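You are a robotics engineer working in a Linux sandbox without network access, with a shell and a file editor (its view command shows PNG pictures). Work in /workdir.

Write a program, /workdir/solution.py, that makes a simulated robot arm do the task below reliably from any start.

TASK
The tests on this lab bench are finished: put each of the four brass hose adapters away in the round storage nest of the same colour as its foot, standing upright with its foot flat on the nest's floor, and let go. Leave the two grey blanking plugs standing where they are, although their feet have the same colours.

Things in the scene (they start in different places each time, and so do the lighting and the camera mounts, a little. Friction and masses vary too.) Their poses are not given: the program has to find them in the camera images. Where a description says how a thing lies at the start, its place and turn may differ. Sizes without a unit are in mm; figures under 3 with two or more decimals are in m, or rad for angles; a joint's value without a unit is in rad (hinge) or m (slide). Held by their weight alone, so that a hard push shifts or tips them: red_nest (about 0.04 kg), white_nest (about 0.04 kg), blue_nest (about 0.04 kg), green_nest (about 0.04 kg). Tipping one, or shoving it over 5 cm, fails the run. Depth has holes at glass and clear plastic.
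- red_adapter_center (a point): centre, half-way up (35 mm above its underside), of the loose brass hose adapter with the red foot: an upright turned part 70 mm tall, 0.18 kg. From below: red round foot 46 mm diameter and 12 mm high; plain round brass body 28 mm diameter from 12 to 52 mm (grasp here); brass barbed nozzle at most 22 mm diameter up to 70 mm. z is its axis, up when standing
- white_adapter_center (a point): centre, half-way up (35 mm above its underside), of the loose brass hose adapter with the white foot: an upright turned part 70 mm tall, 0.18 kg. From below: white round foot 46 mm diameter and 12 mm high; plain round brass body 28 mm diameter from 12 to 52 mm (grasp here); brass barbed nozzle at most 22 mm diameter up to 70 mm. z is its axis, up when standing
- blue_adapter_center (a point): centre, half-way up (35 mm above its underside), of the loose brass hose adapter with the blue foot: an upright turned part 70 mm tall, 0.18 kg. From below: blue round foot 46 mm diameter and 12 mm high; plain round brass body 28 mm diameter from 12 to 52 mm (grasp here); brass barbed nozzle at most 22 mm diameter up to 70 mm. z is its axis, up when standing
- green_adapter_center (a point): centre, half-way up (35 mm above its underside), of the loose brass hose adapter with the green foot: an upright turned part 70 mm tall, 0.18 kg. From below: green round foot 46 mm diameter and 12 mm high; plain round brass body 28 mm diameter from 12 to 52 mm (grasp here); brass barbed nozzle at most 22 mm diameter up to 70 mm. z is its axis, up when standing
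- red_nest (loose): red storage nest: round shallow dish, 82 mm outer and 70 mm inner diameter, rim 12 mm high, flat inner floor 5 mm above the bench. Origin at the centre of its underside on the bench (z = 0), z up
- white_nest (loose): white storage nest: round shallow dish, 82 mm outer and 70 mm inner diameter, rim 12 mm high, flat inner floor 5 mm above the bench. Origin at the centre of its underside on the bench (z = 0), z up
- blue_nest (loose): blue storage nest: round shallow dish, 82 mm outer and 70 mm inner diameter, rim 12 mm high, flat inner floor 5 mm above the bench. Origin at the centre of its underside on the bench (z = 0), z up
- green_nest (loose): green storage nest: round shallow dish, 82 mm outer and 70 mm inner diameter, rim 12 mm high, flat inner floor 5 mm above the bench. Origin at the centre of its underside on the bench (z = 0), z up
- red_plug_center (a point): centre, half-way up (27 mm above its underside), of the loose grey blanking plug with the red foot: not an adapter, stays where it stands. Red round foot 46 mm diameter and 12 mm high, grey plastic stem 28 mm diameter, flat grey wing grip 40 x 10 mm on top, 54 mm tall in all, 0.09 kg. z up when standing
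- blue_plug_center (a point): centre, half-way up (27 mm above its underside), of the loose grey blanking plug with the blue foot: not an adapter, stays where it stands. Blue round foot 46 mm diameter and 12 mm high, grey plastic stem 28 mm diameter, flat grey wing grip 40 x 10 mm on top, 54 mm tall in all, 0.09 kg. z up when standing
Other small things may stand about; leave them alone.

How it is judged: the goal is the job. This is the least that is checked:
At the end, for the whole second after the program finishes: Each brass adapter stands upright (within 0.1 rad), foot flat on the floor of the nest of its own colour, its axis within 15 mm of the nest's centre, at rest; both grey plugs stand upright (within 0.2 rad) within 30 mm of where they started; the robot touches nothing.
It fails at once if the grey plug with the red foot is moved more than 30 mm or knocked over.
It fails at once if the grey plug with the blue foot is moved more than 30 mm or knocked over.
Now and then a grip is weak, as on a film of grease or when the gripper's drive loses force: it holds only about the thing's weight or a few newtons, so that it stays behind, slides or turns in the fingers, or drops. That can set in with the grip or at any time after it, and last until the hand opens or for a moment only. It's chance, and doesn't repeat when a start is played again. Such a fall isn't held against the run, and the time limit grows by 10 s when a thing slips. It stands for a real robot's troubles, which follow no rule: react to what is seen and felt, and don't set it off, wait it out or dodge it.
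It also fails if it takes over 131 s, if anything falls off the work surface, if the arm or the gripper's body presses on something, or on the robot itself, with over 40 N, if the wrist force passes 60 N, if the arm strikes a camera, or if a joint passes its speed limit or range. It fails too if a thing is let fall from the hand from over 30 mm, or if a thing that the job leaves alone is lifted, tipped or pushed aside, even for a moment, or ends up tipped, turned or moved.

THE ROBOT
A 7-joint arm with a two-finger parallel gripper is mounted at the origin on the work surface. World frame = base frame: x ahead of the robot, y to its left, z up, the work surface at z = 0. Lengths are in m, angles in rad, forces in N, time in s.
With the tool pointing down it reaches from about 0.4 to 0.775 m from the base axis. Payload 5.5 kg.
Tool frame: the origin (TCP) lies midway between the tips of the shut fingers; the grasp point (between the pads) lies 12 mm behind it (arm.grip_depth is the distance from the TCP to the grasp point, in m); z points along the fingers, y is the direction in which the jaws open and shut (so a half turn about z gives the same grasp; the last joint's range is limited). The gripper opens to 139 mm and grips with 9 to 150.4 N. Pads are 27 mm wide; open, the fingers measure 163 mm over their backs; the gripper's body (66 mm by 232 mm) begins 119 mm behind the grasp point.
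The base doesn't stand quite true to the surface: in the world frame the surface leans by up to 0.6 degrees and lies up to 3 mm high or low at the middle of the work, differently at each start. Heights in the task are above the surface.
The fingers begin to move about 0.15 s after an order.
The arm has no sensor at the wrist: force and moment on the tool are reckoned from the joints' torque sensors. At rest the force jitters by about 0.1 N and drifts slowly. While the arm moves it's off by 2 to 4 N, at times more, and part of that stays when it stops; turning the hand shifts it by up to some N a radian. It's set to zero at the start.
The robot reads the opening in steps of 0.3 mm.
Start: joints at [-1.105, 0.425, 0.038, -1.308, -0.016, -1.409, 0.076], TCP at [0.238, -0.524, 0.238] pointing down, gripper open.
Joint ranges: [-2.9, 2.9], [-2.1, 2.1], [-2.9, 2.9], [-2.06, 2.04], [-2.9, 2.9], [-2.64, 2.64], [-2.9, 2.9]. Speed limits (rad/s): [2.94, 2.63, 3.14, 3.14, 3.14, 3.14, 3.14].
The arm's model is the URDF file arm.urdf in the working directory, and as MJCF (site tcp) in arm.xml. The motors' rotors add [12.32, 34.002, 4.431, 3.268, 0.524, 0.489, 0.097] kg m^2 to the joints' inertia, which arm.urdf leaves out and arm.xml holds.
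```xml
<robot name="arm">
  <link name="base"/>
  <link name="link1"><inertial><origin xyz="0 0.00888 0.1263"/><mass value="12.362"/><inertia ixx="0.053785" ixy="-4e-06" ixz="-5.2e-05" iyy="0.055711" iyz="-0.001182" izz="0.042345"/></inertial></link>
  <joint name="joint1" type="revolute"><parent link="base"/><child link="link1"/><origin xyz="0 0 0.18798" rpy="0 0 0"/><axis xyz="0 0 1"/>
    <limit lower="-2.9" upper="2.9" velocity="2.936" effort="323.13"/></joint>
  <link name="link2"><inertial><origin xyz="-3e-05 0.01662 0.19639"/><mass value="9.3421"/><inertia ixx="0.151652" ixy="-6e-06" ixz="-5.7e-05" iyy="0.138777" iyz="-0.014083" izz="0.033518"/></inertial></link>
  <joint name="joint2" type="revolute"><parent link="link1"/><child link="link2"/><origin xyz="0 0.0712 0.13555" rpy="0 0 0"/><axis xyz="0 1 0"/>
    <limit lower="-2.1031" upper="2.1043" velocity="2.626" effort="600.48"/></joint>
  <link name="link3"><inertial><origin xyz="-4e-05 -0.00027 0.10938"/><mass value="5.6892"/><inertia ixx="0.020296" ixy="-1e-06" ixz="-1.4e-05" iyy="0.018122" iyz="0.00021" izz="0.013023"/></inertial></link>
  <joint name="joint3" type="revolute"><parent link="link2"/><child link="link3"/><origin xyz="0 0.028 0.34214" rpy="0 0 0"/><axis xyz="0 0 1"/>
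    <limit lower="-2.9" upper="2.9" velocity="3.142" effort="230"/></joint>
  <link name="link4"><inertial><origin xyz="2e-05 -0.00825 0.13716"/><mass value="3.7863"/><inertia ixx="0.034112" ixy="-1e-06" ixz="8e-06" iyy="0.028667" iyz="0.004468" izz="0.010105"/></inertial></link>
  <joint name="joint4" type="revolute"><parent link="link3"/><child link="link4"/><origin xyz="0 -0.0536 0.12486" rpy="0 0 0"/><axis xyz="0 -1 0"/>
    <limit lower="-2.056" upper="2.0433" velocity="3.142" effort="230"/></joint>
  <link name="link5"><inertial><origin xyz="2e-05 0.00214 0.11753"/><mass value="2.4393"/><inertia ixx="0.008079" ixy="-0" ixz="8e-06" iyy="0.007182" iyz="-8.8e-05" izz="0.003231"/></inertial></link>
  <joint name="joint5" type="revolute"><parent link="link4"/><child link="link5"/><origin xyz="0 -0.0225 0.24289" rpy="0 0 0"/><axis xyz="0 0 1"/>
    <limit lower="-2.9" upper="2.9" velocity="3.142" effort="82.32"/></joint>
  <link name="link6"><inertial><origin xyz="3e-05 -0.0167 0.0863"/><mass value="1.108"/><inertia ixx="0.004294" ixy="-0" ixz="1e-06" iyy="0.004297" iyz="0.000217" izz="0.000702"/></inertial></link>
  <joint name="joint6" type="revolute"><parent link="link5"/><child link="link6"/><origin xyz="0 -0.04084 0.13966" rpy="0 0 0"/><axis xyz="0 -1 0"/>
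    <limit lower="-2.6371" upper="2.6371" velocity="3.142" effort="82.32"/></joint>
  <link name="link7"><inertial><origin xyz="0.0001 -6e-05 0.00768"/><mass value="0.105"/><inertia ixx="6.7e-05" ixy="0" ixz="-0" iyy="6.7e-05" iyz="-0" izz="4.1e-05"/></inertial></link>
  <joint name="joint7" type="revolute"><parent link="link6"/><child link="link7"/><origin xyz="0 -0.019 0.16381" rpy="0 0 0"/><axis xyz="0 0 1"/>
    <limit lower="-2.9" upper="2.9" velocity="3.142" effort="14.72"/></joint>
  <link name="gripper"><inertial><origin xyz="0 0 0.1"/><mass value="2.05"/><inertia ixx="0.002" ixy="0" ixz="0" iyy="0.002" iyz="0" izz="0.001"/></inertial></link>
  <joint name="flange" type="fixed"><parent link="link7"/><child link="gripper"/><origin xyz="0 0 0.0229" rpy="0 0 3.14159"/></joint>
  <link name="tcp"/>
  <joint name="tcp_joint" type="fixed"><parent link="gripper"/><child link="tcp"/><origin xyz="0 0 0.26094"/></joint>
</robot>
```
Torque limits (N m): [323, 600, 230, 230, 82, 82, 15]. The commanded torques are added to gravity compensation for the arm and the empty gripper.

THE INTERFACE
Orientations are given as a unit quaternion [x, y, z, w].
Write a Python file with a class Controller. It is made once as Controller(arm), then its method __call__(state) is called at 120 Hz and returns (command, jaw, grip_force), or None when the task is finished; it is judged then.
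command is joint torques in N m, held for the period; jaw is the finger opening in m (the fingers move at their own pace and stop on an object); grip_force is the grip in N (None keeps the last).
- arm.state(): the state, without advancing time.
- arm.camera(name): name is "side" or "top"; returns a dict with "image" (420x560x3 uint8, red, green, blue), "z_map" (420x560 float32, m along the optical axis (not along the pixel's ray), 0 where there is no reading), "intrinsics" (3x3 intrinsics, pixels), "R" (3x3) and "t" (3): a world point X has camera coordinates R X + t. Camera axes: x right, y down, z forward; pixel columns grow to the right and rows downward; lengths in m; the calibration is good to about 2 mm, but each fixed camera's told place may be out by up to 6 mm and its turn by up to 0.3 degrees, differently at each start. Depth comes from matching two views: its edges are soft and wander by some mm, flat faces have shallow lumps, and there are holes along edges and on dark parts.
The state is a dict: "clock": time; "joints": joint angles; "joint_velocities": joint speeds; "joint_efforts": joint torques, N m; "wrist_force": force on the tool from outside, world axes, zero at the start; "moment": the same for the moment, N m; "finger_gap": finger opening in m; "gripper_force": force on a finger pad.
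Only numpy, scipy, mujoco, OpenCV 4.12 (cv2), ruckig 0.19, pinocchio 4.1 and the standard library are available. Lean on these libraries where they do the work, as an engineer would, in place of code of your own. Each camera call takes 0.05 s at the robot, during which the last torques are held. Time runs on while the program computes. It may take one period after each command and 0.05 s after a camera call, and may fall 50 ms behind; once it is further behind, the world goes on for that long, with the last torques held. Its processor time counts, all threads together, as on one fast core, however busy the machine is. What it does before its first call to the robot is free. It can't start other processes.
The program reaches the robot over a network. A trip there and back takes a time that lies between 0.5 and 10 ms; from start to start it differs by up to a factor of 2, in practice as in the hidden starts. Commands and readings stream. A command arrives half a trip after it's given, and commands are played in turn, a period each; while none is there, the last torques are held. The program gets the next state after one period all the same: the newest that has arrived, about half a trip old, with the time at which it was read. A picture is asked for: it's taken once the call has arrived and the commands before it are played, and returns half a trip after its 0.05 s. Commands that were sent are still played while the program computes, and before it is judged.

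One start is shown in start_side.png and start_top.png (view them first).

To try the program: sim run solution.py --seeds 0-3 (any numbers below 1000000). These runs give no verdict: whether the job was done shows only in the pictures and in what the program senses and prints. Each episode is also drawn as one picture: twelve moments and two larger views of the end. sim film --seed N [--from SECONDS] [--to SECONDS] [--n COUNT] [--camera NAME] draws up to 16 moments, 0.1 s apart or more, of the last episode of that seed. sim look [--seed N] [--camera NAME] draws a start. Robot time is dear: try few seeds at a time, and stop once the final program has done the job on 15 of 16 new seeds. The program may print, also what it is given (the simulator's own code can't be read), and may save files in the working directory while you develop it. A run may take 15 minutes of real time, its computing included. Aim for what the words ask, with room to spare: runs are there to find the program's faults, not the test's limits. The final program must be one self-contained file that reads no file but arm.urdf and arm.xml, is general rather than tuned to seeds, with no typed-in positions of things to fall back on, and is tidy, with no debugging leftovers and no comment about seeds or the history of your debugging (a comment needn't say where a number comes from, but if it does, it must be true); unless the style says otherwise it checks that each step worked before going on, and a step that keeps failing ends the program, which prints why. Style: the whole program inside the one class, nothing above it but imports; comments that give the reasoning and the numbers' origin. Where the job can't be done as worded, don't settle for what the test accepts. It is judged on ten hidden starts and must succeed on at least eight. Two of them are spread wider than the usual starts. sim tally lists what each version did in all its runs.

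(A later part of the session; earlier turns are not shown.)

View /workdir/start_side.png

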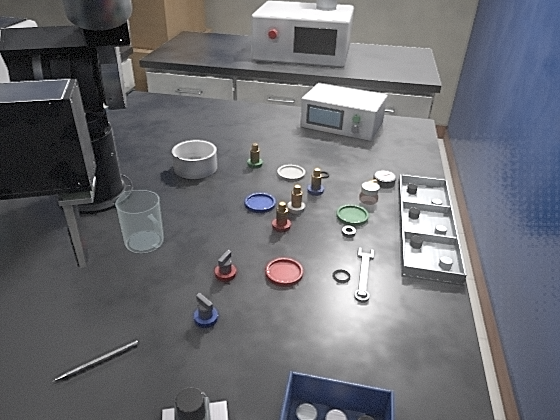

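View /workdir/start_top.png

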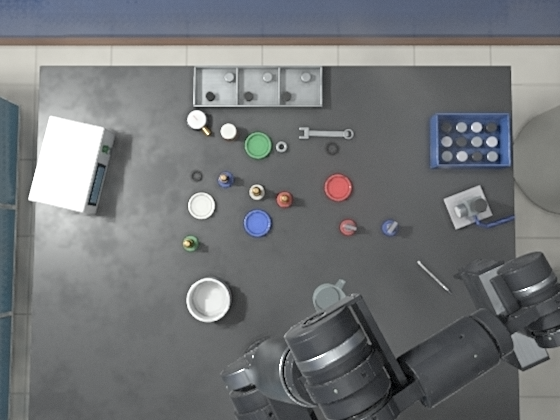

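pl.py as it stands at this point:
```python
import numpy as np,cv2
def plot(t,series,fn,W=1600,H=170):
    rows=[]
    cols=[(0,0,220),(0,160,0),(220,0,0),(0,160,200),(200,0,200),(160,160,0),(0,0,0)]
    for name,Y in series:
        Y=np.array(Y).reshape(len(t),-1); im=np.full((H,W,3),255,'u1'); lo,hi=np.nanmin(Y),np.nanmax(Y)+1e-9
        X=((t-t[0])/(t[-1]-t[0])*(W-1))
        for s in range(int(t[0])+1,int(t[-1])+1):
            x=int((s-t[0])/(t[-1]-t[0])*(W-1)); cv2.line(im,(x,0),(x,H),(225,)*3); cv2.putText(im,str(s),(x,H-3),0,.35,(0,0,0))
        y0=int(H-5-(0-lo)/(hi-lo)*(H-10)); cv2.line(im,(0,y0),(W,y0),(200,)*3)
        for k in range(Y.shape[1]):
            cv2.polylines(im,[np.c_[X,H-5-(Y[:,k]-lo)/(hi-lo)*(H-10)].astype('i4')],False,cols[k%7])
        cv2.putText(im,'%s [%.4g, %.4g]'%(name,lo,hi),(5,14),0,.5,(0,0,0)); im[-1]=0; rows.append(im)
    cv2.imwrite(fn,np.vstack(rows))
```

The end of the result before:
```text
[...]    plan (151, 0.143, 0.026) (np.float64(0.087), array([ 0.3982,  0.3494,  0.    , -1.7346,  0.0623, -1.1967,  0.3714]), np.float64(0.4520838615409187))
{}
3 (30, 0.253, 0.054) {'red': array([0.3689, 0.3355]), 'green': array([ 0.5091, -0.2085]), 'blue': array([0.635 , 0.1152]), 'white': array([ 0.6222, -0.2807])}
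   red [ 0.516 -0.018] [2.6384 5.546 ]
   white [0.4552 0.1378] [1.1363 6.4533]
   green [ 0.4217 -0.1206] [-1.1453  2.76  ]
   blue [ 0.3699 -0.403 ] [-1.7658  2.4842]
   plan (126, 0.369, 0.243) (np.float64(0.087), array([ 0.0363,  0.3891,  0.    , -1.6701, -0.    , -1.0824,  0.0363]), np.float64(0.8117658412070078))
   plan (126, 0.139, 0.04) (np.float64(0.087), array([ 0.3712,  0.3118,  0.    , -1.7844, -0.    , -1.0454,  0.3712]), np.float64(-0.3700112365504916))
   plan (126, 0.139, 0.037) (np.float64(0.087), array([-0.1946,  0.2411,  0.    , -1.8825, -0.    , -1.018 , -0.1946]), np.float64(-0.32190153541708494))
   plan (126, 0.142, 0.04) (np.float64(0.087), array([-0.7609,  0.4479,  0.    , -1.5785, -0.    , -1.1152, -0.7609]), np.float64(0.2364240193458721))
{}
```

```bash
cd /workdir; cat > wrap.txt <<'E'

import pickle, time
Base = Controller
class Controller(Base):
    def __init__(s, arm):
        s.log=[]; s.shots=[]; s.notes=[]
        class A:
            grip_depth=arm.grip_depth
            def state(_): return arm.state()
            def camera(_,n):
                c=arm.camera(n); s.shots.append((s.state['clock'],n,c,s.state['joints'])); return c
        Base.__init__(s,A()); s.tag=None; s.slow=[]
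    def _housing_error(s,side):
        e=Base._housing_error(s,side); print('  housing',None if e is None else (e*1000).round(1)); return e
    def _survey(s):
        yield from Base._survey(s)
        print('  survey %.1f'%s.state['clock'],{c:((a.xy-s.nests[c])*1000).round(1).tolist() if a.standing else ('lying',a.xy.round(3).tolist(),round(a.heading,2),round(a.height,3)) for c,a in s.adapters.items()})
    def _transfer(s,p):
        print('  plan',p.adapter.colour,p.pick.round(4),p.place.round(4),'carry',round(p.carry_z,3),'tilt',[round(float(np.degrees(np.arccos(np.clip(-s._pose(q)[1][2,2],-1,1))))) for q in (p.carry[0],p.carry[-1])],'shift',(s.shift*1000).round(1),'bench',s.bench.round(4))
        s.plan=p
        return (yield from Base._transfer(s,p))
    def __call__(s,st):
        t=time.process_time(); r=Base.__call__(s,st); t=time.process_time()-t
        if t>.06: s.slow.append((round(st['clock'],1),round(t,2)))
        s.log.append(np.r_[st['clock'],s._pose(st['joints'])[0],s._pose(s.q-1.5*s.DT*s.qd)[0],st['wrist_force'],st['moment'],st['finger_gap'],st['gripper_force'],st['joints']])
        if r is None or (st['clock']>129 and not s.tag):
            s.tag='%.4f'%abs(s.shots[0][2]['t'][0]); print('  tag',s.tag,'slow',s.slow[:12])
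            pickle.dump((np.array(s.log),s.shots,s.shift,s.bench),open('data/run_%s.pkl'%s.tag,'wb'))
        return r
E
cat > lg.py <<'E'
import pickle,sys,numpy as np
from pl import plot
L=pickle.load(open(f'data/run_{sys.argv[1]}.pkl','rb'))[0]
if len(sys.argv)>2: L=L[(L[:,0]>float(sys.argv[2]))&(L[:,0]<float(sys.argv[3]))]
plot(L[:,0],[('xy',L[:,1:3]),('z',L[:,3]),('err',L[:,1:4]-L[:,4:7]),('F',L[:,7:10]),('M',L[:,10:13]),('gap',L[:,13]),('gf',L[:,14])],'p.png',H=150)
E
cat solution.py wrap.txt > dev.py; time sim run dev.py --seeds 0-1
```

```text
seed 0: stopped at 69.47 s: the program stopped with an error, or used up its computing time (69.47 s, 2.48 s of it while the program computed)
  peaks (forces smoothed over 0.04 s; joint_speed as a share of its limit): {'wrist_N': 33.27, 'joint_speed': 0.45}
  printed:
    Traceback (most recent call last):
      File "/workdir/dev.py", line 845, in __call__
        pickle.dump((np.array(s.log),s.shots,s.shift,s.bench),open('data/run_%s.pkl'%s.tag,'wb'))
        ~~~~~~~~~~~^^^^^^^^^^^^^^^^^^^^^^^^^^^^^^^^^^^^^^^^^^^^^^^^^^^^^^^^^^^^^^^^^^^^^^^^^^^^^^
    OSError: [Errno 27] File too large
      survey 1.6 {'red': [108.0, -493.8], 'green': [-137.3, 394.4], 'blue': [-207.7, -70.5], 'white': [-187.0, -195.0]}
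      housing [-0.5 -0.8  2. ]
      housing [-0.2 -0.5  2.1]
      plan white [ 0.3522 -0.2868  0.0324] [ 0.5392 -0.0918  0.0384] carry 0.086 tilt [0, 0] shift [-5.9 -0.8] bench [-0.0026  0.0073  0.0015]
    16.7 s, white adapter: slipped
      survey 19.4 {'white': ('lying', [0.427, -0.1], np.float64(-3.05), 0.018), 'red': [108.6, -494.2], 'green': [-136.4, 394.9], 'blue': [-208.3, -69.9]}
      plan green [0.5646 0.2507 0.0358] [ 0.701  -0.1442  0.0376] carry 0.086 tilt [0, 0] shift [-5.9 -0.8] bench [-0.0026  0.0073  0.0015]
    32.8 s, green adapter: set down +0.9 mm from the floor's height
      survey 35.6 {'white': ('lying', [0.426, -0.1], np.float64(-3.04), 0.018), 'green': [-3.7, 1.2], 'red': [108.4, -494.0], 'blue': [-207.3, -70.1]}
      plan blue [0.4972 0.0194 0.0343] [0.7044 0.0894 0.0393] carry 0.087 tilt [0, 0] shift [-5.9 -0.8] bench [-0.0026  0.0073  0.0015]
    47.6 s, blue adapter: set down +0.3 mm from the floor's height
      survey 51.1 {'white': ('lying', [0.426, -0.1], np.float64(-3.05), 0.018), 'blue': [-1.1, -0.5], 'green': [-3.1, 0.6], 'red': [108.2, -493.4]}
      plan red [ 0.5895 -0.2071  0.0324] [0.4812 0.2864 0.0413] carry 0.089 tilt [0, 0] shift [-5.9 -0.8] bench [-0.0026  0.0073  0.0015]
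    64.3 s, red adapter: set down -1.3 mm from the floor's height
      survey 68.2 {'white': ('lying', [0.426, -0.1], np.float64(-3.01), 0.018), 'blue': [-0.1, -1.1], 'green': [-2.7, 0.7], 'red': [1.5, -1.8]}
    Stopped at 69.5 s: no clear way to move: white
      tag 0.0245 slow [(0.1, 0.6), (0.5, 0.29), (0.6, 0.48), (0.7, 0.08), (0.8, 1.37), (0.8, 0.69), (0.9, 0.09), (1.3, 0.09), (1.3, 0.08), (1.4, 0.82), (1.4, 0.07), (1.8, 0.18)]
seed 1: ran (61.52 s, 1.56 s of it while the program computed)
  peaks (forces smoothed over 0.04 s; joint_speed as a share of its limit): {'wrist_N': 35.58, 'joint_speed': 0.45}
  printed:
      survey 1.0 {'white': [-122.8, -164.1], 'red': [46.8, 87.9], 'green': [-79.8, -270.5], 'blue': [18.1, -300.1]}
      housing [ 1.8 -1.7  0.1]
      housing [ 1.7 -1.7 -0.1]
      plan blue [0.4324 0.0974 0.0322] [0.4144 0.3975 0.0376] carry 0.086 tilt [0, 0] shift [  4.4 -12.5] bench [-0.0104  0.0007  0.0026]
    16.8 s, blue adapter: set down -0.5 mm from the floor's height
      survey 20.2 {'white': [-123.0, -162.8], 'red': [46.0, 88.6], 'green': [-80.6, -269.9], 'blue': [1.4, -3.7]}
      plan red [ 0.4958 -0.0822  0.0314] [ 0.4499 -0.1708  0.0368] carry 0.085 tilt [0, 0] shift [  4.4 -12.5] bench [-0.0104  0.0007  0.0026]
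    31.0 s, red adapter: set down -0.2 mm from the floor's height
      survey 33.0 {'white': [-122.9, -164.1], 'red': [3.1, 0.7], 'green': [-79.8, -269.2], 'blue': [0.1, -4.1]}
      plan white [ 0.5241 -0.3813  0.0309] [ 0.6469 -0.2172  0.0347] carry 0.083 tilt [0, 0] shift [  4.4 -12.5] bench [-0.0104  0.0007  0.0026]
    43.8 s, white adapter: set down -0.1 mm from the floor's height
      survey 46.0 {'white': [-0.0, -0.2], 'red': [3.2, 1.1], 'green': [-78.8, -270.3], 'blue': [0.6, -3.9]}
      plan green [ 0.4318 -0.2584  0.0319] [0.5105 0.0119 0.0363] carry 0.084 tilt [0, 0] shift [  4.4 -12.5] bench [-0.0104  0.0007  0.0026]
    57.8 s, green adapter: set down -0.3 mm from the floor's height
      survey 60.1 {'white': [-0.4, 0.3], 'green': [-1.0, -4.4], 'red': [3.2, 1.3], 'blue': [0.1, -4.4]}
    All four adapters stand in their nests (60.1 s).
      tag 0.0036 slow [(0.1, 0.64), (0.6, 0.66), (0.7, 0.27), (0.7, 0.19), (0.9, 1.54), (1.1, 0.32), (1.2, 0.25), (1.3, 0.8), (3.1, 0.17), (3.1, 0.09), (3.2, 0.51), (3.2, 0.17)]
seed 0 drawn, picture: /workdir/pics/film_7_0.png
seed 1 drawn, picture: /workdir/pics/film_7_1.png
2 run

real	3m13.087s
user	0m0.110s
sys	0m0.022s
```

```bash
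cd /workdir; sim film --seed 0 --from 11 --to 16.5 --n 16 --camera side; python lg.py 0.0036 7 32; ls -la data
```

View /workdir/pics/film_7_0.png

View /workdir/p.png

```text
picture: /workdir/pics/part_0_0.png
total 184844
drwxr-xr-x 2 agent agent     4096 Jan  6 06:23 .
drwxr-xr-x 4 agent agent     4096 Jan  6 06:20 ..
-rw-r--r-- 1 agent agent  9881393 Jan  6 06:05 g0.pkl
-rw-r--r-- 1 agent agent  9881393 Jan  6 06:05 g1.pkl
-rw-r--r-- 1 agent agent  9881393 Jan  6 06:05 g2.pkl
-rw-r--r-- 1 agent agent  9881393 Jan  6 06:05 g3.pkl
-rw-r--r-- 1 agent agent 23782028 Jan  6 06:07 probe.pkl
-rw-r--r-- 1 agent agent 58840970 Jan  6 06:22 run_0.0036.pkl
-rw-r--r-- 1 agent agent 67108864 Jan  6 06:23 run_0.0245.pkl
```

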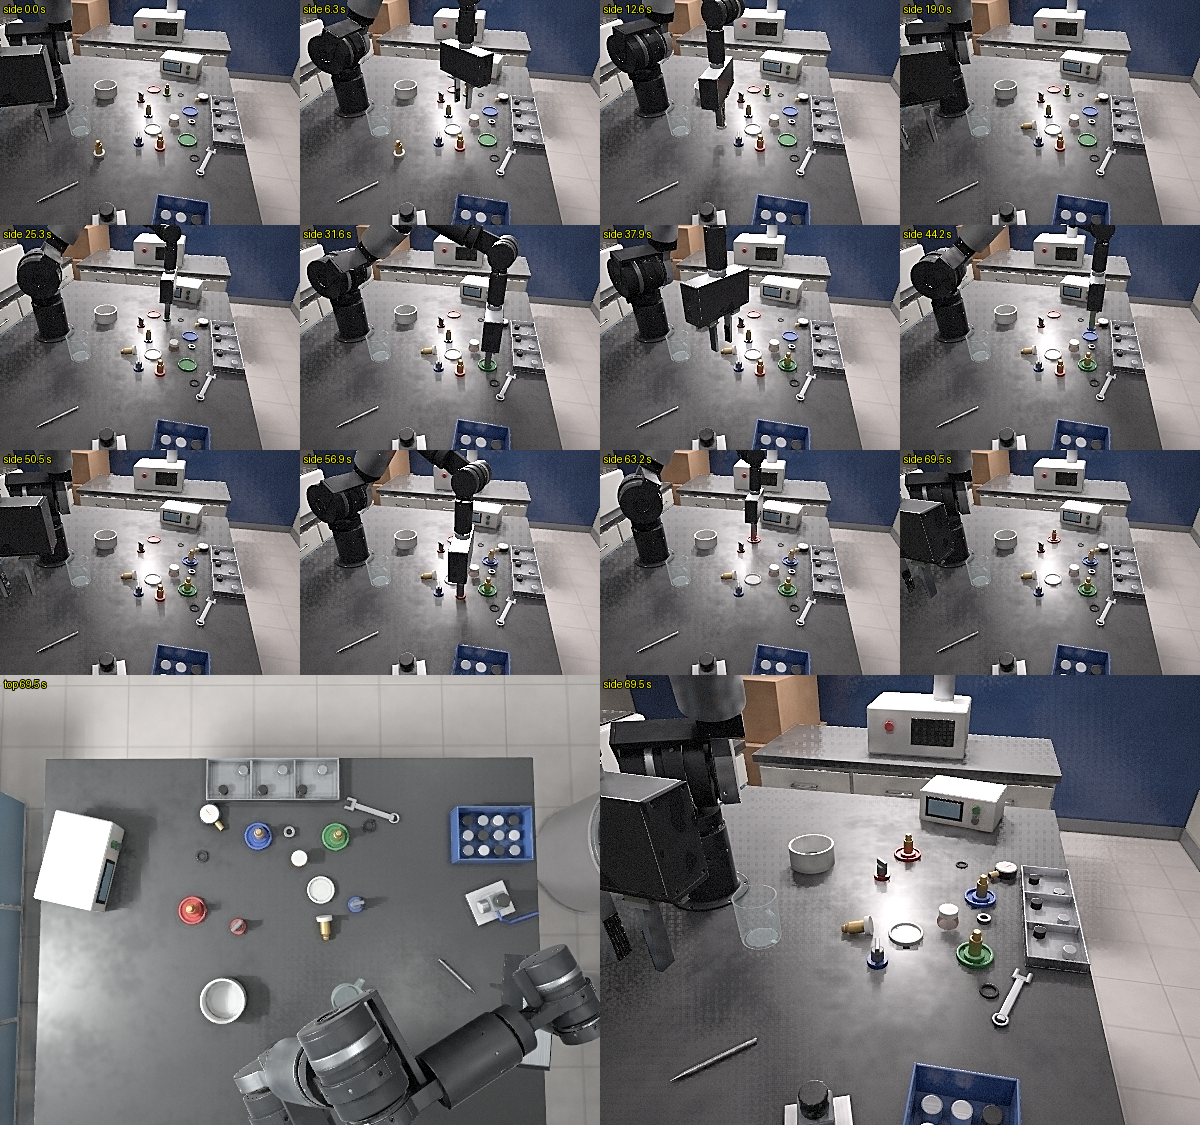

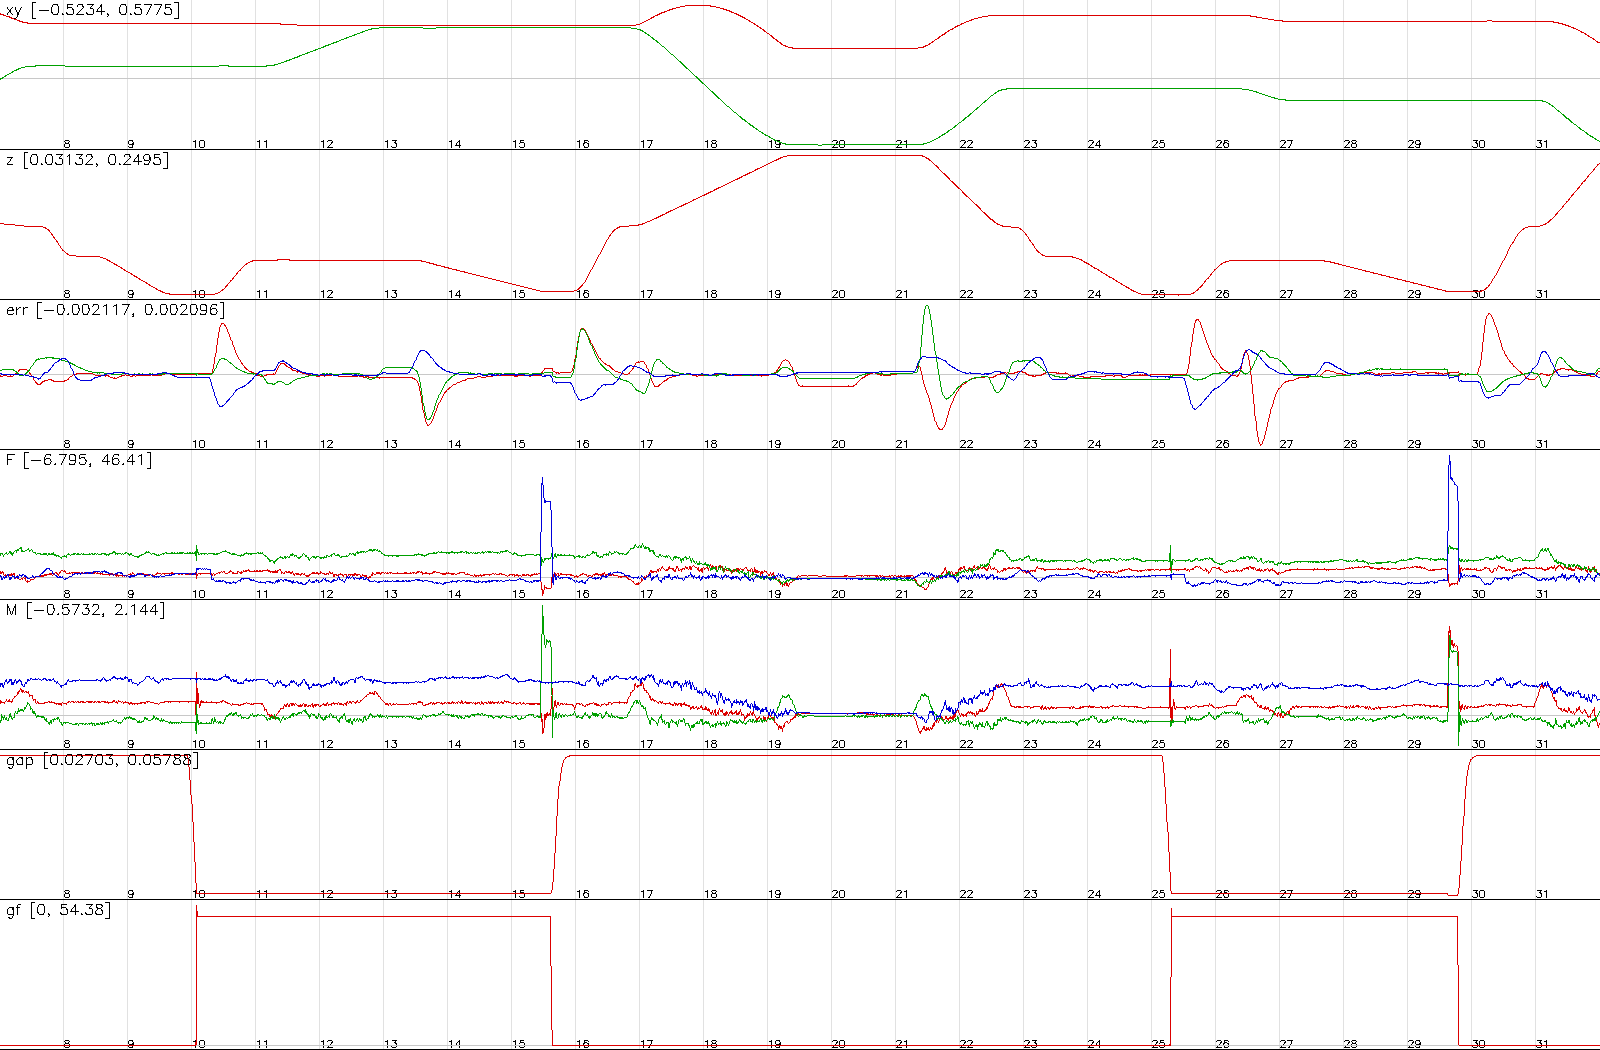

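```bash
cd /workdir; sim film --seed 0 --from 13 --to 15.5 --n 16 --camera side; cat > rec.py <<'E'
import pickle,numpy as np
u=pickle._Unpickler(open('data/run_0.0245.pkl','rb'))
try: u.load()
except Exception as e: print(repr(e))
objs=list(u.memo.values())
L=[o for o in objs if isinstance(o,np.ndarray) and o.ndim==2 and o.shape[1]==22][0]
shots=[o for o in objs if isinstance(o,tuple) and len(o)==4 and isinstance(o[2],dict)]
print(L.shape,[(round(s[0],1),s[1]) for s in shots])
pickle.dump((L,shots,np.array([-.0059,-.0008]),np.array([-0.0026,0.0073,0.0015])),open('data/run_a.pkl','wb'))
E
python rec.py; python lg.py a 10.5 17.5
```

View /workdir/p.png

```bash
cd /workdir; ls -t pics | head -3
```

```text
picture: /workdir/pics/part_1_0.png
EOFError()
(7661, 22) [(0.1, 'top'), (0.5, 'top'), (0.6, 'top'), (0.6, 'top'), (0.7, 'top'), (1.1, 'top'), (1.2, 'top'), (1.2, 'top'), (1.3, 'top'), (1.3, 'top'), (1.6, 'side'), (1.6, 'side'), (1.7, 'side'), (1.8, 'side'), (3.8, 'side'), (3.9, 'side'), (3.9, 'side'), (5.9, 'side'), (5.9, 'side'), (6.0, 'side'), (18.3, 'top'), (18.4, 'top'), (18.5, 'top'), (18.5, 'top'), (18.6, 'top'), (19.0, 'top'), (19.1, 'top'), (19.1, 'top'), (19.2, 'top'), (19.2, 'top'), (34.6, 'top'), (34.6, 'top'), (34.7, 'top'), (34.8, 'top'), (34.8, 'top'), (35.1, 'top'), (35.2, 'top'), (35.3, 'top'), (35.3, 'top')]
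```

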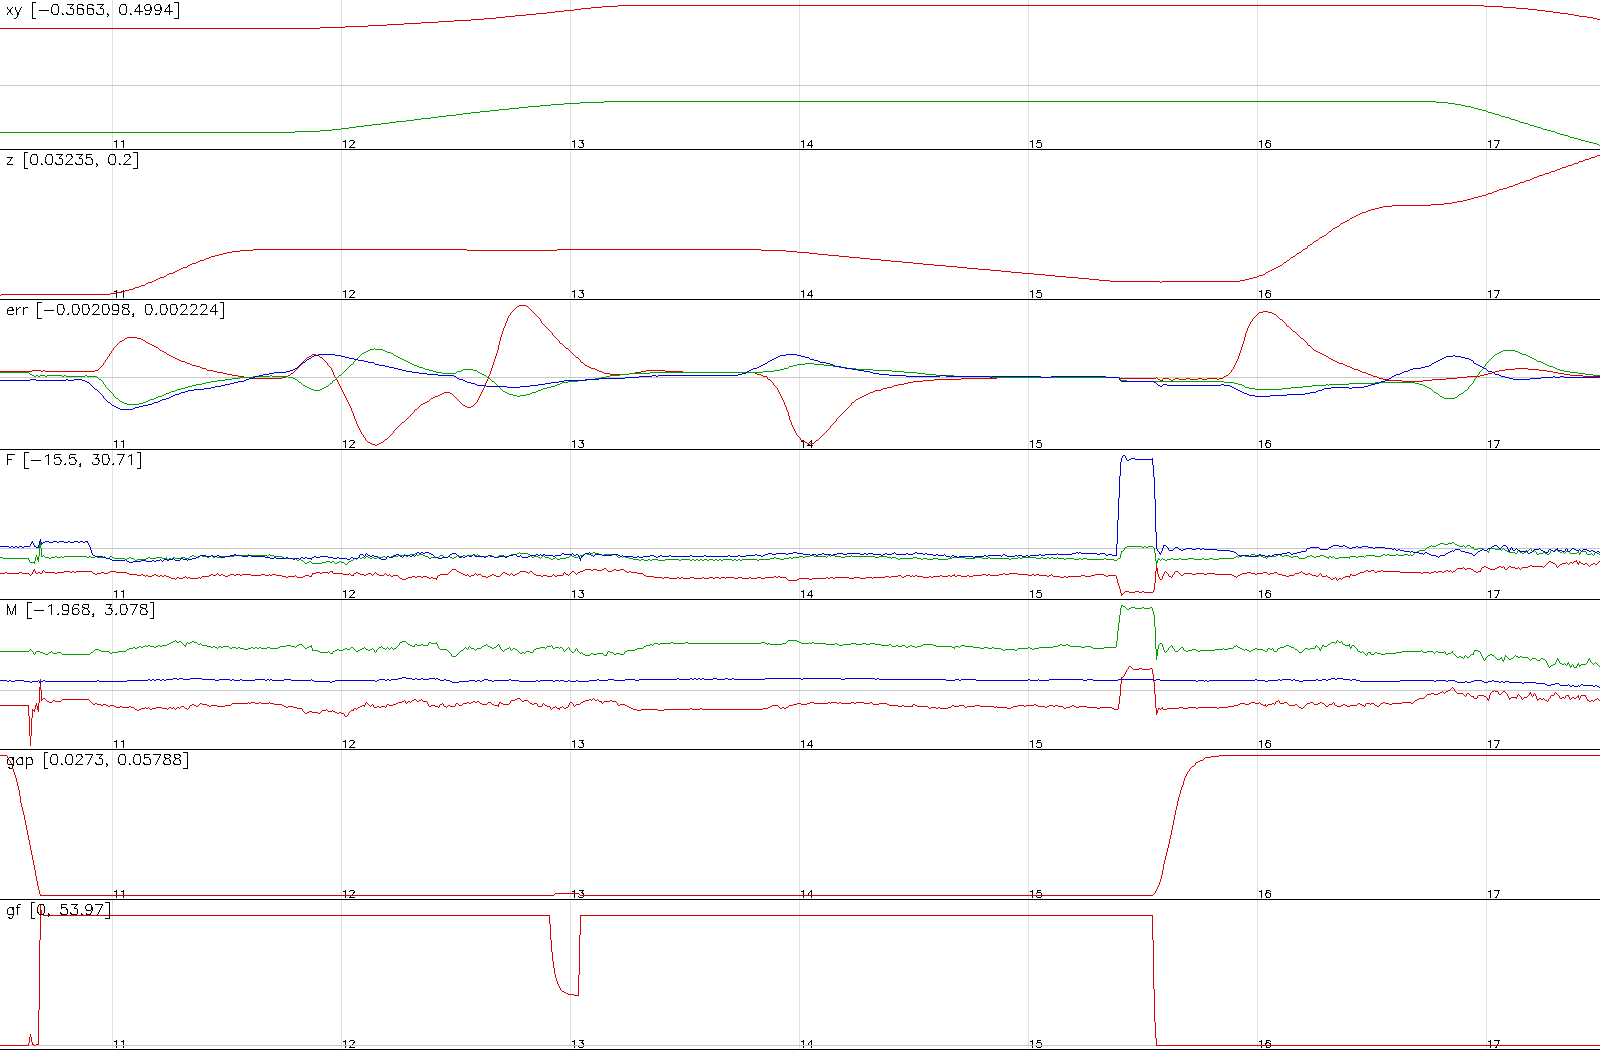

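```text
part_1_0.png
part_0_0.png
film_7_1.png
```

View /workdir/pics/part_0_0.png

View /workdir/pics/part_1_0.png

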